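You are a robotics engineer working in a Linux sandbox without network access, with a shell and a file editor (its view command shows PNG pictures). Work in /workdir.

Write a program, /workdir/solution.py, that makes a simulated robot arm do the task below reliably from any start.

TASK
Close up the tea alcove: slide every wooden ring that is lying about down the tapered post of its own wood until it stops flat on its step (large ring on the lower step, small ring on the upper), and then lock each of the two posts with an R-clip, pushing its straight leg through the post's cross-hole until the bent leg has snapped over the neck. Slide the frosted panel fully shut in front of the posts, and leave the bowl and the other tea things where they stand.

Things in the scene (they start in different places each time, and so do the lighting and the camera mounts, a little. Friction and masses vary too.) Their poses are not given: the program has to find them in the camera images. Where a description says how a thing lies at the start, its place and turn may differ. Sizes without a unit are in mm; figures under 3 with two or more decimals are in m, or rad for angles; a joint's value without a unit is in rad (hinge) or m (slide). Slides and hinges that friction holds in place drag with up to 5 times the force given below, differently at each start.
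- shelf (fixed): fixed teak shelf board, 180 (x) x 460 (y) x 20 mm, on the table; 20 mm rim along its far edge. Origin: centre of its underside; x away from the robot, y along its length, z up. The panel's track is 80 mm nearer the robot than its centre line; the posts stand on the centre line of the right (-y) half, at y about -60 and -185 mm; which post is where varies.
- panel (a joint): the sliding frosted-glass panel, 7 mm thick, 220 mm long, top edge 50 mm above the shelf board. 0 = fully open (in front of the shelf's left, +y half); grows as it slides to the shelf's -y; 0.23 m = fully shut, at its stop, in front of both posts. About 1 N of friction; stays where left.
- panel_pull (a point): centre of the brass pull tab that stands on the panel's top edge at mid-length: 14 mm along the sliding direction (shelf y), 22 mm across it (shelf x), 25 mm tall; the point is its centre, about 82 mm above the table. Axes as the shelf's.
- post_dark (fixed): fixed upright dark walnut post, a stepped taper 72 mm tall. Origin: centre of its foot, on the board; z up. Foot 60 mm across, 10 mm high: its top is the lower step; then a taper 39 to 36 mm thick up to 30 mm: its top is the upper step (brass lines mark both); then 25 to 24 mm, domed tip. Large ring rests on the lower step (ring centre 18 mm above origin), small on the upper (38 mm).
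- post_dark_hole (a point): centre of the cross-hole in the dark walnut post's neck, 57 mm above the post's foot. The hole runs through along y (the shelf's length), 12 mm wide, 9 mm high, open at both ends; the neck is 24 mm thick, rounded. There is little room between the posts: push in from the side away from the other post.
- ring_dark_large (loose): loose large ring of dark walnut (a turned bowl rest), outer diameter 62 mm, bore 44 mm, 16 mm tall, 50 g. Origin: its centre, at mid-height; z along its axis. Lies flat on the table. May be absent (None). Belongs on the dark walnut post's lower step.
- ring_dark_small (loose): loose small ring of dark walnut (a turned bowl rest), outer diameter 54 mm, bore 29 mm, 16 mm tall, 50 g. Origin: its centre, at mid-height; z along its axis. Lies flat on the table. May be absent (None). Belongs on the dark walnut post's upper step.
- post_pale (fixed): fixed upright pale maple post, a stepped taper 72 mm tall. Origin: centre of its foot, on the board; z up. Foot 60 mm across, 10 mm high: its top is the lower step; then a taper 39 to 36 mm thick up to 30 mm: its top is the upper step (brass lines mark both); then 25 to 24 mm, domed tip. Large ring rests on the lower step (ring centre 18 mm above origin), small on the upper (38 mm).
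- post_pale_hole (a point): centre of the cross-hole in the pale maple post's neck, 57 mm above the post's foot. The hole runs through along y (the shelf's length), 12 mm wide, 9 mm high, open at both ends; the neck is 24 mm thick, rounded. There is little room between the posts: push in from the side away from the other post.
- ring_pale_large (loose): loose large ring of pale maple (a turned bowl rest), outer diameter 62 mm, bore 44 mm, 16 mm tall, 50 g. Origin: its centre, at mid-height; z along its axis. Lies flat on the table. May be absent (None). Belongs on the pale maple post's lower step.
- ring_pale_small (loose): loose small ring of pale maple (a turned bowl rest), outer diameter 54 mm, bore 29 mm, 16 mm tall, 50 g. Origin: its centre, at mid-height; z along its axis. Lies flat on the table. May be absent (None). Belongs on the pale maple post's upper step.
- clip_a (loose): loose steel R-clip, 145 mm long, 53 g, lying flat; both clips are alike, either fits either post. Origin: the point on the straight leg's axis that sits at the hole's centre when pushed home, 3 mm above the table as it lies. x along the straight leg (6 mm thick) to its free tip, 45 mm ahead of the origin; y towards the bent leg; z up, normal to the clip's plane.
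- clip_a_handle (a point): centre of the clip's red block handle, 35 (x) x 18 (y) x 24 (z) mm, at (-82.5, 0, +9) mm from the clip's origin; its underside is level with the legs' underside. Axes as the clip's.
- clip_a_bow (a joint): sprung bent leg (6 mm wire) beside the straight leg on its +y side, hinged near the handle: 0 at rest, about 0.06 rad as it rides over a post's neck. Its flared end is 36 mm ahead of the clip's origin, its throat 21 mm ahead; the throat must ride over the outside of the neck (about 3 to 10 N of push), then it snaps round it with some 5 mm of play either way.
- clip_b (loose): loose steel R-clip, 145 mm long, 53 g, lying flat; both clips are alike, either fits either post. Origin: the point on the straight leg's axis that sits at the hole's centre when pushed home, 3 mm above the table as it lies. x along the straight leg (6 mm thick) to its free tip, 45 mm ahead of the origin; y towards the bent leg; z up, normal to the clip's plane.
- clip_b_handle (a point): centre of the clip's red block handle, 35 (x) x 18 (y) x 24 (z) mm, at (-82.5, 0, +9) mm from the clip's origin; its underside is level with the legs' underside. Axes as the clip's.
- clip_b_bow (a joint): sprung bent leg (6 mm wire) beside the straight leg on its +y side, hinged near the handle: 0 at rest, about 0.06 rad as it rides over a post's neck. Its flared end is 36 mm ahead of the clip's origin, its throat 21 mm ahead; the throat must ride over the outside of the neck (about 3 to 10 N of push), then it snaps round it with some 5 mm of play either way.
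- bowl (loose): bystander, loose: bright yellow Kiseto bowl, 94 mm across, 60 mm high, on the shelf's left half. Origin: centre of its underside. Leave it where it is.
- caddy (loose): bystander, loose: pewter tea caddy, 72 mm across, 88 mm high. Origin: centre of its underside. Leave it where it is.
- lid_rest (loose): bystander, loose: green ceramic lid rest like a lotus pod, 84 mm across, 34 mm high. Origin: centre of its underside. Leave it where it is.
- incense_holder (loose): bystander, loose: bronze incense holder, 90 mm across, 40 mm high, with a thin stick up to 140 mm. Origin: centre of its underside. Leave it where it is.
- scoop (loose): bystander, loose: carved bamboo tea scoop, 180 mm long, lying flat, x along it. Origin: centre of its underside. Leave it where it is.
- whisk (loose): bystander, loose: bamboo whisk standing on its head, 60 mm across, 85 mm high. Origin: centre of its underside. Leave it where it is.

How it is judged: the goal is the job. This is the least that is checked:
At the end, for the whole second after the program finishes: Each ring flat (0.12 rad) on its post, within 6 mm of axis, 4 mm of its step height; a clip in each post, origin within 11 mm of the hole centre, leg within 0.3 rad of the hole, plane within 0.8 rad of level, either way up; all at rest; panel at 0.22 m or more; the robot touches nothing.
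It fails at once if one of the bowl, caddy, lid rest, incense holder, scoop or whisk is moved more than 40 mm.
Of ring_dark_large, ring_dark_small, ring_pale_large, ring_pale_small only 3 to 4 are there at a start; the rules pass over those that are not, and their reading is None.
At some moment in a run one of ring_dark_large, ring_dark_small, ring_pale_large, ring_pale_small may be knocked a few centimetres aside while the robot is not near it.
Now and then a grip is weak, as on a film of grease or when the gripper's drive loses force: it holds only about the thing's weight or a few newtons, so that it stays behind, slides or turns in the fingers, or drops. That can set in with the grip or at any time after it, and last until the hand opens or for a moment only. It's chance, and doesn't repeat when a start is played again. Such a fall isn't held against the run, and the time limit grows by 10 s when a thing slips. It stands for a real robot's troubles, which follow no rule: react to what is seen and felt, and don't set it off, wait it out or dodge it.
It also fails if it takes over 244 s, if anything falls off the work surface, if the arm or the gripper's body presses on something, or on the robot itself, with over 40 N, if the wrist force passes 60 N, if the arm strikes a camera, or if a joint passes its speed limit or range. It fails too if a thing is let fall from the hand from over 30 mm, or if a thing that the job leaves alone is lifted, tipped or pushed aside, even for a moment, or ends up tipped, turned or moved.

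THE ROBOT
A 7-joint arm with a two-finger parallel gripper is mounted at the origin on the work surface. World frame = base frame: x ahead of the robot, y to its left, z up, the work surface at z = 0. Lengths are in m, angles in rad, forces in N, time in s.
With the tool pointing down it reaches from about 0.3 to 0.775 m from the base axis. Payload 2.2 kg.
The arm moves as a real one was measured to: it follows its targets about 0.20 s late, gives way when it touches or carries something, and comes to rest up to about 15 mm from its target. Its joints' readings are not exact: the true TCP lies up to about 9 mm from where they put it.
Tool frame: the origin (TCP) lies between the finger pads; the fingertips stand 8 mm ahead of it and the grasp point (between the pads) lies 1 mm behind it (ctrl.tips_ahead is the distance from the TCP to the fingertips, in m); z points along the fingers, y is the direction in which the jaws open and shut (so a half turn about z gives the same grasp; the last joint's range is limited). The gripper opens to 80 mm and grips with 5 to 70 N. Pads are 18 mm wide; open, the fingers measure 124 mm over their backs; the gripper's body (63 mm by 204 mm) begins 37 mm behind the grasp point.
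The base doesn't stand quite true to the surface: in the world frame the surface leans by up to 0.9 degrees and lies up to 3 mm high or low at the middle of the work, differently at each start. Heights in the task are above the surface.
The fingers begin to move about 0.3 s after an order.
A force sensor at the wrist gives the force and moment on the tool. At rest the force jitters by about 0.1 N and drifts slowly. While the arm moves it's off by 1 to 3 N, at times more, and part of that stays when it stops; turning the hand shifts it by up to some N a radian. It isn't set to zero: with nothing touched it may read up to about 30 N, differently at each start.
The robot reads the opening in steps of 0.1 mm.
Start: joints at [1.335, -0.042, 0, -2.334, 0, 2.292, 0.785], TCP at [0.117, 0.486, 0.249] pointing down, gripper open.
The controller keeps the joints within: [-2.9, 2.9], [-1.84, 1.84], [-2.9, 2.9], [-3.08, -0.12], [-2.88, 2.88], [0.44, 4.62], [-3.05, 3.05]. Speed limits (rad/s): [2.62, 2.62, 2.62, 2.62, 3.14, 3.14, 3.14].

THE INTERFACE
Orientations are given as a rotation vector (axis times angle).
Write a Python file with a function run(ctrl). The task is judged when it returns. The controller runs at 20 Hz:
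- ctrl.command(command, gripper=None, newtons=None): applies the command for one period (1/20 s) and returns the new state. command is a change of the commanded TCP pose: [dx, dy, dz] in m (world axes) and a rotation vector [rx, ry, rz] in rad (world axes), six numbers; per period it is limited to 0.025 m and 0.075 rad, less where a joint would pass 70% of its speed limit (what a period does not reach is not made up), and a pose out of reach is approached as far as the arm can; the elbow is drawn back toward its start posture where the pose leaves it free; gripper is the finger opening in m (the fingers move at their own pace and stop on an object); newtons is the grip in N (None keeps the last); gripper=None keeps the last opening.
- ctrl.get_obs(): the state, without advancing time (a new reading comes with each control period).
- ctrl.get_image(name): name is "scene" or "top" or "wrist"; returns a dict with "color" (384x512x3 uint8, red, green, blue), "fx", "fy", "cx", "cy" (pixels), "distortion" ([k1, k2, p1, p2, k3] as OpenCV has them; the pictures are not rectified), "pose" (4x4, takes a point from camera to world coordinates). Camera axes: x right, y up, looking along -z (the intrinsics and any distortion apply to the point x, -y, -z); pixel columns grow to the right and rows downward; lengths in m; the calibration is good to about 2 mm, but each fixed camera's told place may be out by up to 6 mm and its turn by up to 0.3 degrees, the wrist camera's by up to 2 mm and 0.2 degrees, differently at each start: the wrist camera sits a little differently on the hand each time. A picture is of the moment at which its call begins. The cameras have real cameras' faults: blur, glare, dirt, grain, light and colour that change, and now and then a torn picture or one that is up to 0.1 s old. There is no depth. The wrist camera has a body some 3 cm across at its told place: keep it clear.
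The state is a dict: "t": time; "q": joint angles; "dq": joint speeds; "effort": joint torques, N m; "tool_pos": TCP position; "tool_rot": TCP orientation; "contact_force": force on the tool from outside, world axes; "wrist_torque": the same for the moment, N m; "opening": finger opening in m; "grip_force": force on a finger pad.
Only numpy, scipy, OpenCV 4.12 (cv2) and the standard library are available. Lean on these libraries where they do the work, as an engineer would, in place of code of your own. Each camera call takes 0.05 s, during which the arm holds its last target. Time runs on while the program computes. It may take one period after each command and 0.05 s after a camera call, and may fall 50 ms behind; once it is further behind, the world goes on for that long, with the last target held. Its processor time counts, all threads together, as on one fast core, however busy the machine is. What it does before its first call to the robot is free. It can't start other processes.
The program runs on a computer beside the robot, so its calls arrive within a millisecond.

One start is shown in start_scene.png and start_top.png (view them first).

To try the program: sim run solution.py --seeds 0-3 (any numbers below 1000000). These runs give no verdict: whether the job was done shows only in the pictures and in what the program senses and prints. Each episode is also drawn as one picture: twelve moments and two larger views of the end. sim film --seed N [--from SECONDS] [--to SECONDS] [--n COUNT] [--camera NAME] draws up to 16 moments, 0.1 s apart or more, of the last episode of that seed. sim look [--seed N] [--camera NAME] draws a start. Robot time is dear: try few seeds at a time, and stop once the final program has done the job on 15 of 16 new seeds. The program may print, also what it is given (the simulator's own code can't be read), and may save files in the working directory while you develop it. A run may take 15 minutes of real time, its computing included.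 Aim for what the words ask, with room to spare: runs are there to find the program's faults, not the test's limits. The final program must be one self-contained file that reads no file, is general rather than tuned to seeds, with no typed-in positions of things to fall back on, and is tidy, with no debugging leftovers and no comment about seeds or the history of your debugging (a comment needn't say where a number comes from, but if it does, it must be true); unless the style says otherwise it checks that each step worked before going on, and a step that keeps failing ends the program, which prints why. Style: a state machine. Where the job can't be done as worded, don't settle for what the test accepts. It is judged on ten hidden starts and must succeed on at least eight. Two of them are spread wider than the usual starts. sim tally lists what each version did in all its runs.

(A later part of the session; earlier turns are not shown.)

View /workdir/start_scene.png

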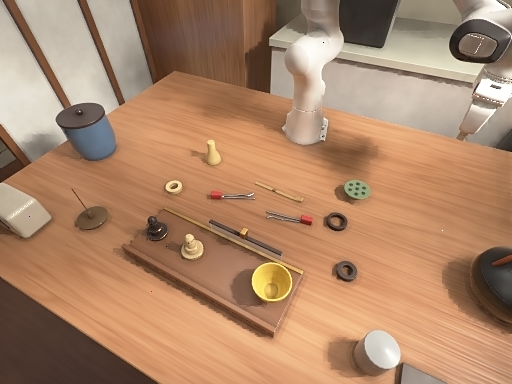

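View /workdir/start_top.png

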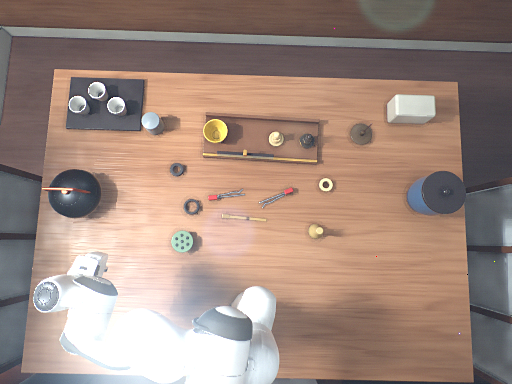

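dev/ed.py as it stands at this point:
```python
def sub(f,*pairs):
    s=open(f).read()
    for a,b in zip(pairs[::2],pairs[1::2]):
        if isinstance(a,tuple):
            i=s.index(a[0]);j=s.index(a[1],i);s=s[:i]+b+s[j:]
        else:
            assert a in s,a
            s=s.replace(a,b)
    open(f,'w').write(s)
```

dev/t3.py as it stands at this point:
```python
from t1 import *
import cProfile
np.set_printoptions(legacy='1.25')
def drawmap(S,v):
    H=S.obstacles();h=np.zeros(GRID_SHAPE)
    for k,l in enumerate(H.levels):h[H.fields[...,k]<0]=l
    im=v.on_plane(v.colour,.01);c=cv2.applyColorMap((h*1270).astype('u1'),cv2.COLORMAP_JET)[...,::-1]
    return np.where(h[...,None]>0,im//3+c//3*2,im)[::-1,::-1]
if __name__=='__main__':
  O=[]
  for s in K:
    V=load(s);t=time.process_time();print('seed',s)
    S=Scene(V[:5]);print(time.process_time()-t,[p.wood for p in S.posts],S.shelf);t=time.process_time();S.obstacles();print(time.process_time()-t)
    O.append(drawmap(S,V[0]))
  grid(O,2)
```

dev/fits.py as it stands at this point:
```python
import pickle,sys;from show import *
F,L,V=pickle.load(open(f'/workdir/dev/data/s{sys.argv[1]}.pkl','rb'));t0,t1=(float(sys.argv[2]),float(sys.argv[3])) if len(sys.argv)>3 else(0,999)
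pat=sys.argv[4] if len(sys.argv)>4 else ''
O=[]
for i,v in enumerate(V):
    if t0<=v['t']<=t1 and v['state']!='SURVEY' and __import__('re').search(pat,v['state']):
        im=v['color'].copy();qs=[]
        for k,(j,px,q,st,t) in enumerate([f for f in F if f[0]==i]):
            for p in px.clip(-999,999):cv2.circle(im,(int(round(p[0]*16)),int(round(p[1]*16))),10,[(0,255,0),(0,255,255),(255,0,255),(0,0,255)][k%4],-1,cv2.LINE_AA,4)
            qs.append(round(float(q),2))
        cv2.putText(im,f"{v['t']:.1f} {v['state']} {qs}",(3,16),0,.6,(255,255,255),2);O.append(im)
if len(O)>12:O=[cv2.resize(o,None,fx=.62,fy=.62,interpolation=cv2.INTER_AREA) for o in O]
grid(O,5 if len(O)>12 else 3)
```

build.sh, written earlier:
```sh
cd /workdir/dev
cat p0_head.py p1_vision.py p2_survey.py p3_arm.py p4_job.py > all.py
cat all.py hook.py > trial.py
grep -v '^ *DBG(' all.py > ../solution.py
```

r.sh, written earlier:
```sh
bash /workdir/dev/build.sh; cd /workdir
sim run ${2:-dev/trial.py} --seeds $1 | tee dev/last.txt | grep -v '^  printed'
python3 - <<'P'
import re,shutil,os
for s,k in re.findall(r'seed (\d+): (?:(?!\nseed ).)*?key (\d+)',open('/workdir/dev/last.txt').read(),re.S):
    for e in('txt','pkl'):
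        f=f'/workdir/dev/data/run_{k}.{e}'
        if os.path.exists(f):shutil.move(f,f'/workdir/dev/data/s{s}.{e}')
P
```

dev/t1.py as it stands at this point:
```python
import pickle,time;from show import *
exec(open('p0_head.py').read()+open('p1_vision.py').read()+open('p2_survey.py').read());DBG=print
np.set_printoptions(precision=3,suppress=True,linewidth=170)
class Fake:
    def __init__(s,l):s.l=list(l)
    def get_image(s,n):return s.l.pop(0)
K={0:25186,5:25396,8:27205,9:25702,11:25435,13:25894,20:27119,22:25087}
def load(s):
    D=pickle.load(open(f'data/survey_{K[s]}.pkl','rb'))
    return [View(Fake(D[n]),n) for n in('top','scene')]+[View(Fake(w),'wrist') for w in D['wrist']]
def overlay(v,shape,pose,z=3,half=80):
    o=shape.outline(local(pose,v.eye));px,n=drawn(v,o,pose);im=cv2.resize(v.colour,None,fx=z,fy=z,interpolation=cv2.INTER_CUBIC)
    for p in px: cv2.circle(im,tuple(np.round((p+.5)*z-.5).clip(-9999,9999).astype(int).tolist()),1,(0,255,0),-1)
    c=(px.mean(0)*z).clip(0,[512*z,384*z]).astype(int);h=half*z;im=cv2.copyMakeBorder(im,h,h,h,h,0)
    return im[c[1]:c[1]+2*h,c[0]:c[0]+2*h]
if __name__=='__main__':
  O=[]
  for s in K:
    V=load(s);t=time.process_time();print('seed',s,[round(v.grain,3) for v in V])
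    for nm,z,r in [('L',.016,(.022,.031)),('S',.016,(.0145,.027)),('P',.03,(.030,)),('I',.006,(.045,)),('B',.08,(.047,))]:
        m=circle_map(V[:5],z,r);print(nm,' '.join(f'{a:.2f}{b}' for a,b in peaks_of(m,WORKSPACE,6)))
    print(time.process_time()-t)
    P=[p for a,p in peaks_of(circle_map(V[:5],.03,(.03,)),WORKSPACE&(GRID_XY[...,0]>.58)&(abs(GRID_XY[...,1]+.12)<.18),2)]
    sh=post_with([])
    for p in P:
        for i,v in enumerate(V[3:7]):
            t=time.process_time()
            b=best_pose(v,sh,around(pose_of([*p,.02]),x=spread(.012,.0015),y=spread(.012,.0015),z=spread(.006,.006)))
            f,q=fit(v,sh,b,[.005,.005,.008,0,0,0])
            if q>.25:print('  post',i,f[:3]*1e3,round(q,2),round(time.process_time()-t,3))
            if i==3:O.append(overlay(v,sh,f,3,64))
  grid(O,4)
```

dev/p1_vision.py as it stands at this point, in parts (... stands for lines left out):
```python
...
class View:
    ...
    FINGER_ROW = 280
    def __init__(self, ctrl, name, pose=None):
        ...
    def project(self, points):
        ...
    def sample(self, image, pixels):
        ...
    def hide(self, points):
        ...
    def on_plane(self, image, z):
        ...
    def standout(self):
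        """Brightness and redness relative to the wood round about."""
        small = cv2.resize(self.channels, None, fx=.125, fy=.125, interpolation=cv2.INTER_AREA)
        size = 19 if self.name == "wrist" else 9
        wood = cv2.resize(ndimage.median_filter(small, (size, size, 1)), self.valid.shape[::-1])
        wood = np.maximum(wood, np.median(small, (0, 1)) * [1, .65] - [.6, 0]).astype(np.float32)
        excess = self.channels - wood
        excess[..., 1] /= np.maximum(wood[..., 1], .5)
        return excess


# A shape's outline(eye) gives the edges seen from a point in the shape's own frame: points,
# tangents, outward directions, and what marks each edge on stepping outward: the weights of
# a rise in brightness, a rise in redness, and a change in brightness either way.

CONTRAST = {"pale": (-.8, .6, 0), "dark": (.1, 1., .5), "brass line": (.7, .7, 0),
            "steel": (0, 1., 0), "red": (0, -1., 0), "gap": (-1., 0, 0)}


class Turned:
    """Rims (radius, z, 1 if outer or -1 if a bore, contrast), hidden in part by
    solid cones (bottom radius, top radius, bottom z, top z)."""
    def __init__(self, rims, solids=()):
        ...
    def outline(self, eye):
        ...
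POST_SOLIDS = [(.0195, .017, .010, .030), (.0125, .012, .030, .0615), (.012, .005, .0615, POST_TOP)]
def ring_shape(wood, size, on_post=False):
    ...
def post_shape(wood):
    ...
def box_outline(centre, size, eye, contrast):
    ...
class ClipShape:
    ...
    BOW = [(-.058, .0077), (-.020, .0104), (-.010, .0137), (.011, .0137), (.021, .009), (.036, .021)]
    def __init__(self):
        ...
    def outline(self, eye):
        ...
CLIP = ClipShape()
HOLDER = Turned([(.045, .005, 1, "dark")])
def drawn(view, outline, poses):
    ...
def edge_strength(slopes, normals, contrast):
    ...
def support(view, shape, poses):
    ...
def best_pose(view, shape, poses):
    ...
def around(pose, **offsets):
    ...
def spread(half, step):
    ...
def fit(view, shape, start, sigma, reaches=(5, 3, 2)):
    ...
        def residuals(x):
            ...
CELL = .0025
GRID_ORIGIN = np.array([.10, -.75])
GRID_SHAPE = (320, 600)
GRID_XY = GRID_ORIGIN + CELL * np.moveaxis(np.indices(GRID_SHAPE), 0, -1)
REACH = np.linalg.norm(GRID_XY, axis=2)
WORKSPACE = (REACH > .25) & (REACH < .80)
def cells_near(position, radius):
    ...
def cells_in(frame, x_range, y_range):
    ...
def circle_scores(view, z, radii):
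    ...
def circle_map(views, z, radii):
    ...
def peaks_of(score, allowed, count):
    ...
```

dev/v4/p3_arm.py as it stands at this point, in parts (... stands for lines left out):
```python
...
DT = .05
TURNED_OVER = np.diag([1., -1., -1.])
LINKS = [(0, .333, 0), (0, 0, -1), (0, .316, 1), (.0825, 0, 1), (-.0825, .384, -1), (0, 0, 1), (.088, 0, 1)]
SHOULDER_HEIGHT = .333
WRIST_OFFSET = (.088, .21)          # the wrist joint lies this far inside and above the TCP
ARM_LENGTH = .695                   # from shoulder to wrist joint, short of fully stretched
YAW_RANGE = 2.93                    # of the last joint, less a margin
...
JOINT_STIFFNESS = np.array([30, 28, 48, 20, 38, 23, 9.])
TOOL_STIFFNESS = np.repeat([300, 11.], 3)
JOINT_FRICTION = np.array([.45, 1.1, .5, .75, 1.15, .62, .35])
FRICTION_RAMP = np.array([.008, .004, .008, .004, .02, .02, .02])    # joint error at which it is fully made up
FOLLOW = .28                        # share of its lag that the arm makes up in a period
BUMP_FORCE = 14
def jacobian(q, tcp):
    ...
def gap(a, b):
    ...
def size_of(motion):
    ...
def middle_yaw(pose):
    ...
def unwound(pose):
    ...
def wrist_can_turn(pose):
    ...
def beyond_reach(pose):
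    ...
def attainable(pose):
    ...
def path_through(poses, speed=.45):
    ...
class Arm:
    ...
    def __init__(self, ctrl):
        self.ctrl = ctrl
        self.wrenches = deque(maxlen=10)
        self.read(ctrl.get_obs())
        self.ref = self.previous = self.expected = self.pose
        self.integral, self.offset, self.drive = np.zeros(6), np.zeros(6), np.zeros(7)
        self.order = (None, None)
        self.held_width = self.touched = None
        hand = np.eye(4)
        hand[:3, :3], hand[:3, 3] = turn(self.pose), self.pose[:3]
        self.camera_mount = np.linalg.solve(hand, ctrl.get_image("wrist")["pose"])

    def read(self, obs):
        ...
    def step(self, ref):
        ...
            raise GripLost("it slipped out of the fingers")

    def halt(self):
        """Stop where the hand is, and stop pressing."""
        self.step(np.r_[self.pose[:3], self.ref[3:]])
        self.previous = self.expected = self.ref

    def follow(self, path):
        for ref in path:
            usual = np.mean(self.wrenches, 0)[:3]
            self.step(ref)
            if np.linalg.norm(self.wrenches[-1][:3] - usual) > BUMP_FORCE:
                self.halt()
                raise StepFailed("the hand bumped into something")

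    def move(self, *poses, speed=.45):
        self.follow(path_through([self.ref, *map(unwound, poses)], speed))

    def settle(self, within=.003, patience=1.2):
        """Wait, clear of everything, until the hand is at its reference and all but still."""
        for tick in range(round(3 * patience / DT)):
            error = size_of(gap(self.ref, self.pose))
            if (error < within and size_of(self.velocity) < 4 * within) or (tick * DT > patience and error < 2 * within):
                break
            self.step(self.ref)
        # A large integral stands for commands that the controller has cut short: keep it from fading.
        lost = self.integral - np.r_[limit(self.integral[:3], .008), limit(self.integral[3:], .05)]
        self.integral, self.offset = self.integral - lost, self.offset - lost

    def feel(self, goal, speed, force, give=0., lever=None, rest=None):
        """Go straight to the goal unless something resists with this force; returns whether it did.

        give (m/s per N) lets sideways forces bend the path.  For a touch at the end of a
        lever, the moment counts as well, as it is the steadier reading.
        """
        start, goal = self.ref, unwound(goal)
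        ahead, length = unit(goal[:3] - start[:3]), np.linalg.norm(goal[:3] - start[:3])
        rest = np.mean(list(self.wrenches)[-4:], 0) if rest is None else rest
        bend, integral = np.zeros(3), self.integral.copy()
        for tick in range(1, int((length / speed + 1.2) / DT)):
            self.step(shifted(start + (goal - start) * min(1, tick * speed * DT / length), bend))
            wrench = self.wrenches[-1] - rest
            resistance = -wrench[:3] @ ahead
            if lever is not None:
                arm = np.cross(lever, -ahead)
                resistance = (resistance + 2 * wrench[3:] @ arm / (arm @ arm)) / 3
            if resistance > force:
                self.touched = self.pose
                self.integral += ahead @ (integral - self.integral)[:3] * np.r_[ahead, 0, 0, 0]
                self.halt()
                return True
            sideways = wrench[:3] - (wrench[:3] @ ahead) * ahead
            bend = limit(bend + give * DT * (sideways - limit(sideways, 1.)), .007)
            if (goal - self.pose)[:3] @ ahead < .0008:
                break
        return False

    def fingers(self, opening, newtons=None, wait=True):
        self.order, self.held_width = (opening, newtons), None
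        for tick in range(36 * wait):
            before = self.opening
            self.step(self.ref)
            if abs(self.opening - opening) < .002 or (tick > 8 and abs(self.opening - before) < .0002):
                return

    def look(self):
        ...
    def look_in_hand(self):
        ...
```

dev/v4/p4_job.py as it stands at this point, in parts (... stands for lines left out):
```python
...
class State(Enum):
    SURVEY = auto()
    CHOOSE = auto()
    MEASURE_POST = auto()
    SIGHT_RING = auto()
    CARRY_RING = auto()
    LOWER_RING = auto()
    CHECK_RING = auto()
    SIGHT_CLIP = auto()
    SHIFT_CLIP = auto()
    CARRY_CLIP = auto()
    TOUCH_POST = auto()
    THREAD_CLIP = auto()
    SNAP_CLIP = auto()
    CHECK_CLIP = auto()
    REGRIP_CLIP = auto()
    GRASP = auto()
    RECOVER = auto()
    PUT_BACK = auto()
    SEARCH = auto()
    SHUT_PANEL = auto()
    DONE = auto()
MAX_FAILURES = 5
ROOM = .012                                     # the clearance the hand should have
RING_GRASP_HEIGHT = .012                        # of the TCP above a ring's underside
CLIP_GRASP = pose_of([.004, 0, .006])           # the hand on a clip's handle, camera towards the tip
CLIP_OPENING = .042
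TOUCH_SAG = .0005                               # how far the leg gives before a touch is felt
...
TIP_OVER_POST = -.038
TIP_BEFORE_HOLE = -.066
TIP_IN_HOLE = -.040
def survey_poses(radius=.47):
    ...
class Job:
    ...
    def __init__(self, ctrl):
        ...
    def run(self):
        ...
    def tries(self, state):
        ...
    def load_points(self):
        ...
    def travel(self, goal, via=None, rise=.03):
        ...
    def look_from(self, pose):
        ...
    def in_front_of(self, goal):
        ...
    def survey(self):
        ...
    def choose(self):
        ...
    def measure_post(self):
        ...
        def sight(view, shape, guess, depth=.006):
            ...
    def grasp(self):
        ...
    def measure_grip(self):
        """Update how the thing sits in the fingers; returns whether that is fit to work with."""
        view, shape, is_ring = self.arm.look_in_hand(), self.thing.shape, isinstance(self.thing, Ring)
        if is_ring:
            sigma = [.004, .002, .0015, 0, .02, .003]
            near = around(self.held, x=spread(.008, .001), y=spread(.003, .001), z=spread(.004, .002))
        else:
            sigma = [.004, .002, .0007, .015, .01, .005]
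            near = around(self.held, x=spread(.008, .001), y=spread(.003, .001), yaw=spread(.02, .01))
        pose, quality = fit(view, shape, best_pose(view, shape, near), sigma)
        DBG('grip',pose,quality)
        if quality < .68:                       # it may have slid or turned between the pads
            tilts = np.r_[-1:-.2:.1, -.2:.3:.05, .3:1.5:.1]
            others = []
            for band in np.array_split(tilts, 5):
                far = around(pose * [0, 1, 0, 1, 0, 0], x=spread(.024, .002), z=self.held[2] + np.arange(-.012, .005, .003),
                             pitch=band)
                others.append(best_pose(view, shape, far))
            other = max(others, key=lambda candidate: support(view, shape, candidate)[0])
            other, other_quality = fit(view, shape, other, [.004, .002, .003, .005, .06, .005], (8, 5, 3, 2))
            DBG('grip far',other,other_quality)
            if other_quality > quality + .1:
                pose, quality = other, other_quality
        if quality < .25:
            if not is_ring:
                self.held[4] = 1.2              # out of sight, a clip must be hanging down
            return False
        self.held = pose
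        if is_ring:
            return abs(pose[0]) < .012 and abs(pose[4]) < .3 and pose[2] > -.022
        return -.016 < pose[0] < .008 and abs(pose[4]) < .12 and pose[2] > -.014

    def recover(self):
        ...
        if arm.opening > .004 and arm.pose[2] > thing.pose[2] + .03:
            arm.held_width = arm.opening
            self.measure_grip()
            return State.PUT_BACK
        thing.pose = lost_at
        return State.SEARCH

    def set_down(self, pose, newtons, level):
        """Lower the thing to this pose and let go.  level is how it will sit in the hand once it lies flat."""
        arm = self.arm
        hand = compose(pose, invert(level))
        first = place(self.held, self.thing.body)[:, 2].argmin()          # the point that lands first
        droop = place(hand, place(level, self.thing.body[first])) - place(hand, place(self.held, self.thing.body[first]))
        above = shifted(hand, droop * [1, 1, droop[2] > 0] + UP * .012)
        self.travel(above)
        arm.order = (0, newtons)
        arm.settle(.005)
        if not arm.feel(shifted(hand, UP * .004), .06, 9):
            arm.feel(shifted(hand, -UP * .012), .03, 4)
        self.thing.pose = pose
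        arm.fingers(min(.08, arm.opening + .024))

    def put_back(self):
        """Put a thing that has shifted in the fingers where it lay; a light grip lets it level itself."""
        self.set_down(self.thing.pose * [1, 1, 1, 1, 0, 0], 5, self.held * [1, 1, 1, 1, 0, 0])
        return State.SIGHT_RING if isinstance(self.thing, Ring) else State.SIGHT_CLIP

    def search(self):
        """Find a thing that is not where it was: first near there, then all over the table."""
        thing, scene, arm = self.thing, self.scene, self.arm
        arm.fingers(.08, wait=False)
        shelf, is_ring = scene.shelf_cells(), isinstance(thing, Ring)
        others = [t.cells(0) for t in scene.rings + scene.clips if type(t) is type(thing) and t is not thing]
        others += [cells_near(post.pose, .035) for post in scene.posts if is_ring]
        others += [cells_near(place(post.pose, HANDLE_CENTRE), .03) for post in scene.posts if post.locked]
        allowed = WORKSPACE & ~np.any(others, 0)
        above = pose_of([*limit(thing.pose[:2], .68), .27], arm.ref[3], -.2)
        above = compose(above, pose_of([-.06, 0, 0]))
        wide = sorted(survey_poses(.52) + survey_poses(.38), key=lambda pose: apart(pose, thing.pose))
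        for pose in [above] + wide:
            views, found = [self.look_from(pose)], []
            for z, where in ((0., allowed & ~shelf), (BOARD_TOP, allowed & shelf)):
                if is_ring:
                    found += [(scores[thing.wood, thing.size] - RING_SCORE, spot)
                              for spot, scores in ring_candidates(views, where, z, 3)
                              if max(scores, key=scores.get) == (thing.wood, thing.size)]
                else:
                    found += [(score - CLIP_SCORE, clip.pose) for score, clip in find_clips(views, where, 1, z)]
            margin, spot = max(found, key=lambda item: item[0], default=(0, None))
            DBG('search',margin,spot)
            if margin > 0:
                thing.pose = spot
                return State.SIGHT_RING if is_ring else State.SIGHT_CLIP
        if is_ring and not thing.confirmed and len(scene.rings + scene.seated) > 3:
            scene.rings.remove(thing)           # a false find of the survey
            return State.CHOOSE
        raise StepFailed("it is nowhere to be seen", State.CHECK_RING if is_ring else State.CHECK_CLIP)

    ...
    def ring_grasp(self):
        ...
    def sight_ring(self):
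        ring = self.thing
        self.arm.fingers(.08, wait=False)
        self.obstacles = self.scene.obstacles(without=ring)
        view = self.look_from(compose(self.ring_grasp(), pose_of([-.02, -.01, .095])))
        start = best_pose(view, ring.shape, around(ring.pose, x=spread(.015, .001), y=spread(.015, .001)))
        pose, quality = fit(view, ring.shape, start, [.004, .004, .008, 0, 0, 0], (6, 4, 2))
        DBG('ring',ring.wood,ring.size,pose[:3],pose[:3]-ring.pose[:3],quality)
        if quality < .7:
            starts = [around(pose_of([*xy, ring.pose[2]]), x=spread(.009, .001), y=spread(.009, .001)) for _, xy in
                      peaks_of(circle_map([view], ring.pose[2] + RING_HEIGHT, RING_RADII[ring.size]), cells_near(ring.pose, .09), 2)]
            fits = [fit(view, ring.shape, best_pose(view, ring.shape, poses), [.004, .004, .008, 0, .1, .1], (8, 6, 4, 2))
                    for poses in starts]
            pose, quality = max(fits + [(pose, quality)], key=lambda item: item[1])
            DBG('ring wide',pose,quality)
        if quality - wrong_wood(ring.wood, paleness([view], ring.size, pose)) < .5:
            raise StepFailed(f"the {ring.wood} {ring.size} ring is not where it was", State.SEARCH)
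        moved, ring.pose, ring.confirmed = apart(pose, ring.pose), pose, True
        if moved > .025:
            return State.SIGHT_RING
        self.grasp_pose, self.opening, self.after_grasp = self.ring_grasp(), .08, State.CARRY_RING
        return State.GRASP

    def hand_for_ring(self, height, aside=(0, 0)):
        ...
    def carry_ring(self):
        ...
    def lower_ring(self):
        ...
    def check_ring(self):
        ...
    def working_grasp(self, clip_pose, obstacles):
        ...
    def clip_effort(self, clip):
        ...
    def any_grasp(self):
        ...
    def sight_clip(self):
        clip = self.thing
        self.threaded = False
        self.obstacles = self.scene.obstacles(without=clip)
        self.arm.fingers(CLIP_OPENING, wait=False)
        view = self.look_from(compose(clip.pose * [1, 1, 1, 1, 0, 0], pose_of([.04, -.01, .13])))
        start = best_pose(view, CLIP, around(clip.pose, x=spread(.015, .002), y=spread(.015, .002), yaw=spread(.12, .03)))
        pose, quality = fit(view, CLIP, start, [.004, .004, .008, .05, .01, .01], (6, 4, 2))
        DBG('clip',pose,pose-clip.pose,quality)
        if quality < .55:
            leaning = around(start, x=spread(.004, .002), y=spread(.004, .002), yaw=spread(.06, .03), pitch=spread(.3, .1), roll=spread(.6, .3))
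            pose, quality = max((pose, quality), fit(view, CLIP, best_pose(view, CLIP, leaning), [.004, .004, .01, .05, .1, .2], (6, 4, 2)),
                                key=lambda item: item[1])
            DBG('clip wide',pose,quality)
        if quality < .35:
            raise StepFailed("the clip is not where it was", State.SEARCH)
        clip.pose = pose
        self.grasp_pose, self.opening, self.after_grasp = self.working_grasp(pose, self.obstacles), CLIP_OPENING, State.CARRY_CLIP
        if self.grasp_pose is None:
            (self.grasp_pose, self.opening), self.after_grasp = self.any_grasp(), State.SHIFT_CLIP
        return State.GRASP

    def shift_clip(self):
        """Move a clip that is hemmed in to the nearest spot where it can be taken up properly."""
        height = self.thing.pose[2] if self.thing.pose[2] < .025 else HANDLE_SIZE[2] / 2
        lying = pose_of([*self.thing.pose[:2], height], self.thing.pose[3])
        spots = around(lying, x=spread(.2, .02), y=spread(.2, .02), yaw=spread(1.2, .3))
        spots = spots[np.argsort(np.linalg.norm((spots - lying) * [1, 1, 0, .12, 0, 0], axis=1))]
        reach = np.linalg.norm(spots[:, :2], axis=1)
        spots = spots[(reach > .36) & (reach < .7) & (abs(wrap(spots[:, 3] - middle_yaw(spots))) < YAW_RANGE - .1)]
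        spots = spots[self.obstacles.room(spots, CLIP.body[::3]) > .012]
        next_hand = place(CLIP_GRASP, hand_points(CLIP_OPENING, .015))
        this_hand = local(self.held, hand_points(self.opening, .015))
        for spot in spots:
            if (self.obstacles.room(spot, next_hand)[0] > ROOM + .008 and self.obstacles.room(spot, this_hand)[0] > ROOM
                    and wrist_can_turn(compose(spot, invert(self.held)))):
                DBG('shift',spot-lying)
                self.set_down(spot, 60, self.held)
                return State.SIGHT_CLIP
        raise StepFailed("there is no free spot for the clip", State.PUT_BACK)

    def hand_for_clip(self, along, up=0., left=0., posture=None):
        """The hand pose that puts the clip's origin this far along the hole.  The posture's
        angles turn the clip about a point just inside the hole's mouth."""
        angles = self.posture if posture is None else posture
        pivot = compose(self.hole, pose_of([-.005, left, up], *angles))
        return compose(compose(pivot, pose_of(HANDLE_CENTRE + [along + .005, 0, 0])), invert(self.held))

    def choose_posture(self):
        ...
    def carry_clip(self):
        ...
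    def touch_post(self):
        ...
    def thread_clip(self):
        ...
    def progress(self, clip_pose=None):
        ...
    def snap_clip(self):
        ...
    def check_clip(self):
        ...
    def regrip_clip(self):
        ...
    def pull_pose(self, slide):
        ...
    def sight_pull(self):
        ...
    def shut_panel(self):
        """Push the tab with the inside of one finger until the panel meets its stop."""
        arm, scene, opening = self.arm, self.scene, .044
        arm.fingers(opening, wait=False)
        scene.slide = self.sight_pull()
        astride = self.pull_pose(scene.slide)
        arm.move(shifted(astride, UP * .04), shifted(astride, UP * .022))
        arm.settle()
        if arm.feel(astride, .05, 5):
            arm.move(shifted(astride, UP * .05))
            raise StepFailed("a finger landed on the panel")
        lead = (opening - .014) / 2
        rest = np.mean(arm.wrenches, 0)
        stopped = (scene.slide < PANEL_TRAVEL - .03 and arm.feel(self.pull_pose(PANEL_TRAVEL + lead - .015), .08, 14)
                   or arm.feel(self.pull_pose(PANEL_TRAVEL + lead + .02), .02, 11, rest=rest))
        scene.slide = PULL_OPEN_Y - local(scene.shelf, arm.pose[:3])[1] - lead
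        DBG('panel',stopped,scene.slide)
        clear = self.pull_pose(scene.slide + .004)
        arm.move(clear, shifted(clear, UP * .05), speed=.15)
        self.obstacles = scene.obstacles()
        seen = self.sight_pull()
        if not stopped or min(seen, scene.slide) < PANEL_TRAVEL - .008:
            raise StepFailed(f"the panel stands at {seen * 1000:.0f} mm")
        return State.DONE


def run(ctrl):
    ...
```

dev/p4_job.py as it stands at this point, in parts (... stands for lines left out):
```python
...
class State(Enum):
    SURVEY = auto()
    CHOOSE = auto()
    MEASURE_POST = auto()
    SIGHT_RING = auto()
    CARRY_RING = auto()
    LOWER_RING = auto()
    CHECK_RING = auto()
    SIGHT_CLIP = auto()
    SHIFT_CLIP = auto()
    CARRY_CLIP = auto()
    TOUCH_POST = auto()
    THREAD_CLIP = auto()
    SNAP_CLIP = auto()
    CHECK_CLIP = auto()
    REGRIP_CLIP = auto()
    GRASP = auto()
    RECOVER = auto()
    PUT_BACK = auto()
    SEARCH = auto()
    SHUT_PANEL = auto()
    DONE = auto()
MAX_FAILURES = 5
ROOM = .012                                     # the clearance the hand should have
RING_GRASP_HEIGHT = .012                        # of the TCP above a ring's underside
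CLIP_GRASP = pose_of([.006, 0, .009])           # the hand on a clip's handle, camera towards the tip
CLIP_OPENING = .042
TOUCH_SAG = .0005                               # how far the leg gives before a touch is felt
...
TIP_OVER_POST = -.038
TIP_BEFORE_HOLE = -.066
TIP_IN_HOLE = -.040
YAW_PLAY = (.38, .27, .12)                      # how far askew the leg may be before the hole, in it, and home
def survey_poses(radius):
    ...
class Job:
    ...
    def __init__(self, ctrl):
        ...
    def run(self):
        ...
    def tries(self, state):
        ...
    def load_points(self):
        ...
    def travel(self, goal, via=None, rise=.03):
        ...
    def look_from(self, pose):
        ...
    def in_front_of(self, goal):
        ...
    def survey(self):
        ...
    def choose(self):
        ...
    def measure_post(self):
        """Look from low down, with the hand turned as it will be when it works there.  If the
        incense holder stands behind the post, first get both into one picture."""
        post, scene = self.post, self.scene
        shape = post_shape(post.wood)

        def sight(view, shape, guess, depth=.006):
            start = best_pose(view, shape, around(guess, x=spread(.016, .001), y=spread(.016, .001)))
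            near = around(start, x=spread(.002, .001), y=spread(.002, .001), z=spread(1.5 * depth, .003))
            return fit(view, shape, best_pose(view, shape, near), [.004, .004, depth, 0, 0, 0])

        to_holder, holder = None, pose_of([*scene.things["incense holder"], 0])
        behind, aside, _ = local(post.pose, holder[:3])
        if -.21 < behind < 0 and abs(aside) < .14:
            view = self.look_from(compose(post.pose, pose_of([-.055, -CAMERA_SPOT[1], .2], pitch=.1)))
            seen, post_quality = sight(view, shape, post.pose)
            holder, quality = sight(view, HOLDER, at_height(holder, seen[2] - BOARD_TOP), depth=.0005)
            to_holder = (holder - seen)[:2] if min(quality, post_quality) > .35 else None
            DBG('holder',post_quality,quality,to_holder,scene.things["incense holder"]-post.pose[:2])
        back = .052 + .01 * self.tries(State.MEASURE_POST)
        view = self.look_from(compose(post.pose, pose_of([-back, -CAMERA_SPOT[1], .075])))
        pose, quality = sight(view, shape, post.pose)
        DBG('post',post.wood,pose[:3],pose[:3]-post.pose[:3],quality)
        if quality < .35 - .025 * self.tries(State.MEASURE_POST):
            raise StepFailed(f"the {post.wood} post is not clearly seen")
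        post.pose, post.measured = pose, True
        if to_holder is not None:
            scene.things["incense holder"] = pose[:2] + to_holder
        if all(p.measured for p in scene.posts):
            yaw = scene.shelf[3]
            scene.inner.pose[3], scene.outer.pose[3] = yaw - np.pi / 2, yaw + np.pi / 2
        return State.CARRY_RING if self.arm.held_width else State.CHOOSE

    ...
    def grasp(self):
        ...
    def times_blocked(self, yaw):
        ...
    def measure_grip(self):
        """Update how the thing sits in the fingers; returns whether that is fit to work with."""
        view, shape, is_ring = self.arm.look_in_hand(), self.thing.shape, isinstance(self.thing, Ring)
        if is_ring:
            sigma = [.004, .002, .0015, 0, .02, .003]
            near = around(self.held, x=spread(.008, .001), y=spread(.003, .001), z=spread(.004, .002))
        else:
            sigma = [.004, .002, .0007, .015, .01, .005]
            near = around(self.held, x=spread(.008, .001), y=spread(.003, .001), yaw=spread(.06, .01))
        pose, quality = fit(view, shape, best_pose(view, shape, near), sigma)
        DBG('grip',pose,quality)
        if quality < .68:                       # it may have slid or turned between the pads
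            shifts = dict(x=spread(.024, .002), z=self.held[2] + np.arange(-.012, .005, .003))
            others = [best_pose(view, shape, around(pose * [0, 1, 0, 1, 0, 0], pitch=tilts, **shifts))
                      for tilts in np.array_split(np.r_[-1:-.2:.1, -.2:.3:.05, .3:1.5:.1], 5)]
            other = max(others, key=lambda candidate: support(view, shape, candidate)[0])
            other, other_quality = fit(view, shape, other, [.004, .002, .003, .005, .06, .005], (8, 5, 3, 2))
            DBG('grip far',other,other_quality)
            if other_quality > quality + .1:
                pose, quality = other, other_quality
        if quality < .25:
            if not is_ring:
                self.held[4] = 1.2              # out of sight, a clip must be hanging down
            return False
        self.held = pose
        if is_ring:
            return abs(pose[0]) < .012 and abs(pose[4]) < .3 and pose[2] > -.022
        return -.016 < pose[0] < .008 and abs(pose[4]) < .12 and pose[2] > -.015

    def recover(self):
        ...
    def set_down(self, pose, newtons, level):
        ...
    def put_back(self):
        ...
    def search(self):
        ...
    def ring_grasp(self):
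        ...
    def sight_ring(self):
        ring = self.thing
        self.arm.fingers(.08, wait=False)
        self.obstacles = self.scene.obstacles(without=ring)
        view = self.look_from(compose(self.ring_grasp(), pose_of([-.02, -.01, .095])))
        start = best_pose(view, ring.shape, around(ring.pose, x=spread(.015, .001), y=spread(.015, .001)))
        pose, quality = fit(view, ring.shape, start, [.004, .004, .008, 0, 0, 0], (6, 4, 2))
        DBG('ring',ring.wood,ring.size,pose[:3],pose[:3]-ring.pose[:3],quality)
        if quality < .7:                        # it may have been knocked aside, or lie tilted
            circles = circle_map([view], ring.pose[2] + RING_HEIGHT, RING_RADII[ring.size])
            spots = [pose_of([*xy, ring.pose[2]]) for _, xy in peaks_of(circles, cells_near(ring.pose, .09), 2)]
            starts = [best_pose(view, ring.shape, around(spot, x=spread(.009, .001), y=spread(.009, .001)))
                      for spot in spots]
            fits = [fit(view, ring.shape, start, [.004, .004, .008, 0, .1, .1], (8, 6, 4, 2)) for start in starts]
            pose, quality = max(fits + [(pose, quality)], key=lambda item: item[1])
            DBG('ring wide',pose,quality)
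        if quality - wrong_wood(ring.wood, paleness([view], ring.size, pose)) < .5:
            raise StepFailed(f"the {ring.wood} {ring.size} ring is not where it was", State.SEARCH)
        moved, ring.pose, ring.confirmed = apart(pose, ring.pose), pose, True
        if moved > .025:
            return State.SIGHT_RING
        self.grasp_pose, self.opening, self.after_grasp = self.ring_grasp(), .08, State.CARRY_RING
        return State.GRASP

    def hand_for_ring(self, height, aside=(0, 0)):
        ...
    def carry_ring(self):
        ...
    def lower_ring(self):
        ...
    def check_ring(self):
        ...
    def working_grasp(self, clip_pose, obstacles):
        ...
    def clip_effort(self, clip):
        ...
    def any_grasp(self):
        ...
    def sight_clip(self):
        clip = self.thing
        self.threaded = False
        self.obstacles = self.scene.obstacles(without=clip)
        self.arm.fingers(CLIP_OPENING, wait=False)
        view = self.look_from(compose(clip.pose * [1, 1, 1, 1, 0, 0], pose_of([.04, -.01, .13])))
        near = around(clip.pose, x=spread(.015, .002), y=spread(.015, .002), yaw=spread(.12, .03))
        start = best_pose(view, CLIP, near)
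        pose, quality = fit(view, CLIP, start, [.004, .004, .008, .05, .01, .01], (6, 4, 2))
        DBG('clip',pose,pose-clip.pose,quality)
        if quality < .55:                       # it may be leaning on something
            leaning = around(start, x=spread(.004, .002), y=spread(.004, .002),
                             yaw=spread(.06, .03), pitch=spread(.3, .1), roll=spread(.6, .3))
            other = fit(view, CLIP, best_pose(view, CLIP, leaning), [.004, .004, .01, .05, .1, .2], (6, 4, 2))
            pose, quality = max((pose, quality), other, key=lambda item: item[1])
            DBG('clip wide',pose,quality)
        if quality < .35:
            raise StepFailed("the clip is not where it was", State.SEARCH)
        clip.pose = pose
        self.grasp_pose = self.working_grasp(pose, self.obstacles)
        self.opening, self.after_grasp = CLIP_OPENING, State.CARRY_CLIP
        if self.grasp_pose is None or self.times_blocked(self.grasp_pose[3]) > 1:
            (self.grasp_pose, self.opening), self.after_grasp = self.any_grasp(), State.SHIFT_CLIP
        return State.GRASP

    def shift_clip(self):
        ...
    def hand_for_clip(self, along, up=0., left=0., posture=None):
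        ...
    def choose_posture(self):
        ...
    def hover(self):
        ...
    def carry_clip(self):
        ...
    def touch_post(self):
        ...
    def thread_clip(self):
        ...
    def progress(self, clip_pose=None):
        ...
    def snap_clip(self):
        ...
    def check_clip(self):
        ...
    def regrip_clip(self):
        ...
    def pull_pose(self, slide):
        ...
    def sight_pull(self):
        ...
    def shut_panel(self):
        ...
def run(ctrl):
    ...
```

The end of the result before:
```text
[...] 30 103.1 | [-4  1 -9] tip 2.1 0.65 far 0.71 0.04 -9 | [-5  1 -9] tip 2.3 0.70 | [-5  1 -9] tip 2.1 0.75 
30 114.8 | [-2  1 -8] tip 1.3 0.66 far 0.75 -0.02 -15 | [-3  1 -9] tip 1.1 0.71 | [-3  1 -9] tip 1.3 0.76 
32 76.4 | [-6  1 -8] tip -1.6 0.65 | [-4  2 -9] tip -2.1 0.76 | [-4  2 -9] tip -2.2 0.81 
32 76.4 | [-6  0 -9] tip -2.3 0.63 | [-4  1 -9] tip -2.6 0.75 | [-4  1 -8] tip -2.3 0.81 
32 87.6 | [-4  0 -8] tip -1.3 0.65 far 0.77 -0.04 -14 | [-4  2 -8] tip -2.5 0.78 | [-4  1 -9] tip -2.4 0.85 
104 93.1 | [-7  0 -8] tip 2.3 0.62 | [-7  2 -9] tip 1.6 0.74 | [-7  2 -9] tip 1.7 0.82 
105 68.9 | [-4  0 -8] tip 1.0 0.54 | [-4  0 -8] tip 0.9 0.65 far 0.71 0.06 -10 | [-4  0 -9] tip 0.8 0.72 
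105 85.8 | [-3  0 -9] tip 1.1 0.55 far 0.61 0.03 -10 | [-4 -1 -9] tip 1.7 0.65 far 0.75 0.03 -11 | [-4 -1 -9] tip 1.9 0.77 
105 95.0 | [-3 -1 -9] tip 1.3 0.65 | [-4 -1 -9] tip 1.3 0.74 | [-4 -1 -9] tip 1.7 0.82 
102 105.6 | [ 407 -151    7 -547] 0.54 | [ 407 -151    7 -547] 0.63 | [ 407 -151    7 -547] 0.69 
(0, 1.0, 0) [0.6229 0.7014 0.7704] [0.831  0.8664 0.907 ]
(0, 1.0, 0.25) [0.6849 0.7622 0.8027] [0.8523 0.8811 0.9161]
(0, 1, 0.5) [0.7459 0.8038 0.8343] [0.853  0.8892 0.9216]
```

```bash
cd /workdir/dev; export OMP_NUM_THREADS=1 OPENBLAS_NUM_THREADS=1; python3 - <<'P'
from ed import sub
sub('p1_vision.py',
'"steel": (0, 1., 0), "red": (0, -1., 0), "gap": (-1., 0, 0)}','"steel": (0, 1., .5), "red": (0, -1., 0), "gap": (-1., 0, 0), "any wood": (0, .5, 1.)}')
sub('p3_arm.py',
"deque(maxlen=10)","deque(maxlen=120)",
('    def follow(self, path):','    def move('),'''    def free_step(self, ref):
        """A period in which the hand should touch nothing; if it does, it backs off."""
        self.step(ref)
        forces = np.array(self.wrenches)[:, :3]
        pushes = forces[-2:] - np.median(forces, 0)
        if np.linalg.norm(pushes, axis=1).min() > BUMP_FORCE:
            self.integral[:3] = 0
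            self.halt()
            for ref in path_through([self.ref, shifted(self.ref, .015 * unit(pushes[-1]))], .1):
                self.step(ref)
            raise StepFailed("the hand bumped into something")

    def resting_wrench(self):
        return np.mean(list(self.wrenches)[-4:], 0)

''',
"        self.follow(path_through([self.ref, *map(unwound, poses)], speed))","        self.follow(path_through([self.ref, *map(unwound, poses)], speed))",
"    def move(self","    def follow(self, path):\n        for ref in path:\n            self.free_step(ref)\n\n    def move(self",
"                break\n            self.step(self.ref)\n        # A large","                break\n            self.free_step(self.ref)\n        # A large",
"rest = np.mean(list(self.wrenches)[-4:], 0) if","rest = self.resting_wrench() if")
sub('p4_job.py',
"rest = np.mean(arm.wrenches, 0)","rest = arm.resting_wrench()",
"""        view, shape, is_ring = self.arm.look_in_hand(), self.thing.shape, isinstance(self.thing, Ring)
        if is_ring:
""","""        view, is_ring = self.arm.look_in_hand(), isinstance(self.thing, Ring)
        shape = ring_shape("any wood", self.thing.size) if is_ring else CLIP    # glare can make a dark ring bright
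        if is_ring:
""",
"""            near = around(self.held, x=spread(.008, .001), y=spread(.003, .001), yaw=spread(.06, .01))""",
"""            yaws = np.r_[spread(.02, .01), -self.held[3]]
            near = around(self.held, x=spread(.008, .001), y=spread(.003, .001), yaw=yaws)""",
"if other_quality > quality + .1:","if other_quality > max(quality + .15, .55):",
("    def set_down(","    def search("),'''    def free_spot(self, level):
        """The nearest place on the table with room to put the thing down and to take it up again."""
        thing, is_ring = self.thing, isinstance(self.thing, Ring)
        height = 0 if is_ring else HANDLE_SIZE[2] / 2
        lying = pose_of([*thing.pose[:2], np.clip(thing.pose[2], height - .008, height + .008)], thing.pose[3])
        if is_ring:
            lying[3] = self.grasp_pose[3]
        spots = around(lying, x=spread(.2, .02), y=spread(.2, .02), yaw=spread(1.2, .3))
        spots = spots[np.argsort(np.linalg.norm((spots - lying) * [1, 1, 0, .12, 0, 0], axis=1))]
        reach = np.linalg.norm(spots[:, :2], axis=1)
        spots = spots[(reach > .36) & (reach < .7) & (abs(wrap(spots[:, 3] - middle_yaw(spots))) < YAW_RANGE - .1)]
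        spots = spots[self.obstacles.room(spots, thing.body[::3]) > (.025 if is_ring else .015)]
        this_hand = local(level, hand_points(self.opening, .015))
        next_hand = this_hand if is_ring else place(CLIP_GRASP, hand_points(CLIP_OPENING, .015))
        for spot in spots:
            if (self.obstacles.room(spot, next_hand)[0] > ROOM + .008 and self.obstacles.room(spot, this_hand)[0] > ROOM
                    and wrist_can_turn(compose(spot, invert(level)))):
                DBG('free spot',spot-lying)
                return spot
        raise StepFailed("there is no free spot on the table")

    def set_down(self, level, newtons):
        """Lower the thing on to a free spot and let go.  level is how it will sit in the hand once it lies flat."""
        arm, spot = self.arm, self.free_spot(level)
        hand = compose(spot, invert(level))
        first = self.thing.body[place(self.held, self.thing.body)[:, 2].argmin()]       # the point that lands first
        droop = turn(hand) @ (place(level, first) - place(self.held, first))
        self.travel(shifted(hand, droop * [1, 1, droop[2] > 0] + UP * .02))
        arm.order = (0, newtons)
        arm.settle(.005)
        if not arm.feel(shifted(hand, UP * .01), .06, 9, periods=2):
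            arm.feel(shifted(hand, -UP * .016), .028, 4, periods=2)
        self.thing.pose = spot
        arm.fingers(min(.08, arm.opening + .024))

    def put_back(self):
        """Put down a thing that has shifted in the fingers; a light grip lets it level itself."""
        self.set_down(self.held * [1, 1, 1, 1, 0, 0], 5)
        return State.SIGHT_RING if isinstance(self.thing, Ring) else State.SIGHT_CLIP

''',
("    def shift_clip(self):","    def hand_for_clip"),'''    def shift_clip(self):
        """Move a clip that is hemmed in to where it can be taken up properly."""
        self.set_down(self.held, 60)
        return State.SIGHT_CLIP

''',
"""        view = self.look_from(compose(clip.pose * [1, 1, 1, 1, 0, 0], pose_of([.04, -.01, .13])))
        near = around(clip.pose, x""","""        flat = clip.pose * [1, 1, 1, 1, 0, 0]
        view = self.look_from(compose(flat, pose_of([.04, -.01, .13])))
        near = around(flat, x""",
"        if quality < .55:                       # it may be leaning","        if quality < .6:                        # it may be leaning",
"            pose, quality = max((pose, quality), other, key=lambda item: item[1])\n","            if other[1] > quality + .15:\n                pose, quality = other\n",
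"""            fits = [fit(view, ring.shape, start, [.004, .004, .008, 0, .1, .1], (8, 6, 4, 2)) for start in starts]
""","""            fits = [fit(view, ring.shape, start, [.004, .004, .008, 0, .1, .1], (8, 6, 4, 2)) for start in starts]
""",
"""        start = best_pose(view, ring.shape, around(ring.pose, x=spread(.015, .001), y=spread(.015, .001)))
""","""        flat = pose_of(ring.pose[:3])
        start = best_pose(view, ring.shape, around(flat, x=spread(.015, .001), y=spread(.015, .001)))
""",
"quality < .35 - .025 *","quality < .33 - .02 *")
P
bash build.sh; python3 t3.py 2>&1 | grep -E "clips" | head; grep "^post" data/s103.txt;  bash r.sh 102,106-108
```

```text
post dark [ 0.6594 -0.3013  0.0205] [0.0019 0.0037 0.0005] 0.6448
post pale [ 0.6528 -0.1733  0.0227] [-0.0022  0.0042  0.0027] 0.3475
post pale [ 0.6528 -0.173   0.0228] [-0.0022  0.0045  0.0028] 0.4033
posture 0.2863 [0. 0. 0.] (0.0, 0.28633513429998547, array([0., 0., 0.])) [ 0.2643  0.0035 -0.02  ]
posture 0.2863 [0. 0. 0.] (0.0, 0.2863351342999854, array([0., 0., 0.])) [ 0.2643  0.0035 -0.02  ]
posture 0.012 [-0.2   0.09 -0.3 ] (0.03781174742466456, -0.00854024763499727, array([0., 0., 0.])) [-0.1359 -0.0035 -0.02  ]
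posture 0.012 [-0.29  0.09 -0.2 ] (0.04081765764483365, -0.007572719261270694, array([0., 0., 0.])) [-0.1359 -0.0035 -0.02  ]
seed 102: ran (119.32 s, 3.52 s of it while the program computed)
  peaks (forces smoothed over 0.04 s; joint_speed as a share of its limit): {'wrist_N': 13.29, 'joint_speed': 0.54}
    key 24885
    Done after 118.0 s: rings seated, posts locked, panel shut.
seed 106: ran (153.45 s, 3.6 s of it while the program computed)
  peaks (forces smoothed over 0.04 s; joint_speed as a share of its limit): {'wrist_N': 11.85, 'joint_speed': 0.55}
    key 24125
    44.5 s, MEASURE_POST: the pale post is not clearly seen
    Done after 152.1 s: rings seated, posts locked, panel shut.
seed 107: ran (112.58 s, 2.98 s of it while the program computed)
  peaks (forces smoothed over 0.04 s; joint_speed as a share of its limit): {'wrist_N': 11.74, 'joint_speed': 0.55}
    key 25943
    Done after 111.3 s: rings seated, posts locked, panel shut.
seed 108: ran (125.15 s, 3.45 s of it while the program computed)
  peaks (forces smoothed over 0.04 s; joint_speed as a share of its limit): {'wrist_N': 12.94, 'joint_speed': 0.53}
    key 25775
    89.0 s, CARRY_CLIP: the clip has shifted in the fingers
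    Done after 123.8 s: rings seated, posts locked, panel shut.
seed 102 drawn, picture: /workdir/pics/film_70_102.png
seed 106 drawn, picture: /workdir/pics/film_70_106.png
seed 107 drawn, picture: /workdir/pics/film_70_107.png
seed 108 drawn, picture: /workdir/pics/film_70_108.png
4 run
```

```bash
cd /workdir/dev; export OMP_NUM_THREADS=1 OPENBLAS_NUM_THREADS=1; grep -h "^post " data/s10[2-8].txt; grep -B4 -A8 shifted data/s108.txt; grep -h -E "^rings|^clips" data/s10[2-8].txt | cut -c1-150; python3 fits.py 106 0 60 MEASURE; cp ../m.png ../m1.png;  python3 fits.py 108 80 100; python3 -c "
import cv2,numpy as np
a,b=cv2.imread('../m1.png'),cv2.imread('../m.png');cv2.imwrite('../m.png',np.vstack([a,b]))"
```

View /workdir/m.png

```text
post pale [ 0.7131 -0.1183  0.0161] [-0.0044 -0.0008 -0.0039] 0.4727
post dark [0.7196 0.0069 0.0211] [-0.0054 -0.0006  0.0011] 0.6841
post dark [ 0.6594 -0.3013  0.0205] [0.0019 0.0037 0.0005] 0.6448
post pale [ 0.6528 -0.1733  0.0227] [-0.0022  0.0042  0.0027] 0.3475
post pale [ 0.6528 -0.173   0.0228] [-0.0022  0.0045  0.0028] 0.4033
post dark [ 0.6007 -0.2761  0.0183] [-0.0018  0.0014 -0.0017] 0.6411
post pale [ 0.612  -0.148   0.0222] [-0.0005  0.002   0.0022] 0.3867
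post dark [ 0.6606 -0.254   0.0238] [-0.0044  0.006   0.0038] 0.6236
post pale [ 0.6598 -0.1281  0.0264] [-0.0027  0.0069  0.0064] 0.377
post dark [ 0.6756 -0.1984  0.0229] [-0.0044  0.0041  0.0029] 0.5898
post pale [ 0.6779 -0.0721  0.0263] [-0.0021  0.0054  0.0063] 0.3083
post pale [ 0.6781 -0.0719  0.0264] [-0.0019  0.0056  0.0064] 0.4079
post dark [ 0.6877 -0.0962  0.0207] [-0.0073  0.0038  0.0007] 0.6492
post pale [0.6842 0.0303 0.022 ] [-0.0033  0.0003  0.002 ] 0.4171
post pale [ 0.654  -0.1329  0.0253] [-0.001   0.0046  0.0053] 0.5542
post dark [ 0.6594 -0.0033  0.0282] [-0.0006  0.0042  0.0082] 0.6135
STATE CARRY_CLIP 87.3
posture 0.1002 [0. 0. 0.] (0.0, 0.10024869191896682, array([0., 0., 0.])) [-0.2739 -0.0223 -0.02  ]
grip [-0.0012  0.0021 -0.0085  0.0356  0.0017 -0.0003] 0.5046
grip far [-0.0024  0.0015 -0.0116  0.0277  0.1756 -0.0002] 0.748
!! 89.0 s, CARRY_CLIP: the clip has shifted in the fingers
STATE PUT_BACK 89.0
free spot [0. 0. 0. 0. 0. 0.]
STATE SIGHT_CLIP 92.8
clip [0.46   0.1556 0.0156 2.4642 0.0009 0.0017] [ 0.0056 -0.0006 -0.0041 -0.0273  0.0009  0.0017] 0.9336
STATE GRASP 94.5
higher 0.0043 0.013
grasped 0.0175 [-0.0054 -0.     -0.0085 -0.0023  0.0003  0.0001]
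STATE CARRY_CLIP 98.6
rings [(('dark', 'small'), 0.78), (('pale', 'large'), 0.7), (('dark', 'large'), 0.78), (('pale', 'small'), 0.25)] [[0.54, 0.78, 0.15, 0.42], [0.34, 0.
clips [0.9, 0.86, 0.24]
rings [(('pale', 'large'), 0.86), (('dark', 'large'), 0.8), (('dark', 'small'), 0.69), (('pale', 'small'), 0.66)] [[0.46, 0.21, 0.86, 0.54], [0.8, 0.5
clips [0.78, 0.9, 0.23]
rings [(('pale', 'large'), 0.78), (('pale', 'small'), 0.77), (('dark', 'large'), 0.78), (('dark', 'small'), 0.69)] [[0.42, 0.17, 0.78, 0.4], [0.08, 0.
clips [0.74, 0.86, 0.22]
rings [(('dark', 'small'), 0.77), (('dark', 'large'), 0.69), (('pale', 'small'), 0.69), (('pale', 'large'), 0.25)] [[0.52, 0.77, 0.03, 0.17], [0.69, 0
clips [0.77, 0.76, 0.16]
rings [(('pale', 'large'), 0.89), (('dark', 'large'), 0.82), (('dark', 'small'), 0.79), (('pale', 'small'), 0.75)] [[0.49, 0.23, 0.89, 0.52], [0.82, 0
clips [0.74, 0.83, 0.32]
rings [(('pale', 'large'), 0.88), (('pale', 'small'), 0.86), (('dark', 'large'), 0.77), (('dark', 'small'), 0.34)] [[0.47, 0.2, 0.88, 0.48], [0.08, 0.
clips [0.78, 0.85, 0.31]
rings [(('pale', 'large'), 0.85), (('dark', 'large'), 0.77), (('pale', 'small'), 0.7), (('dark', 'small'), 0.09)] [[0.45, 0.2, 0.85, 0.47], [0.77, 0.5
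clips [0.76, 0.83, 0.31]
```

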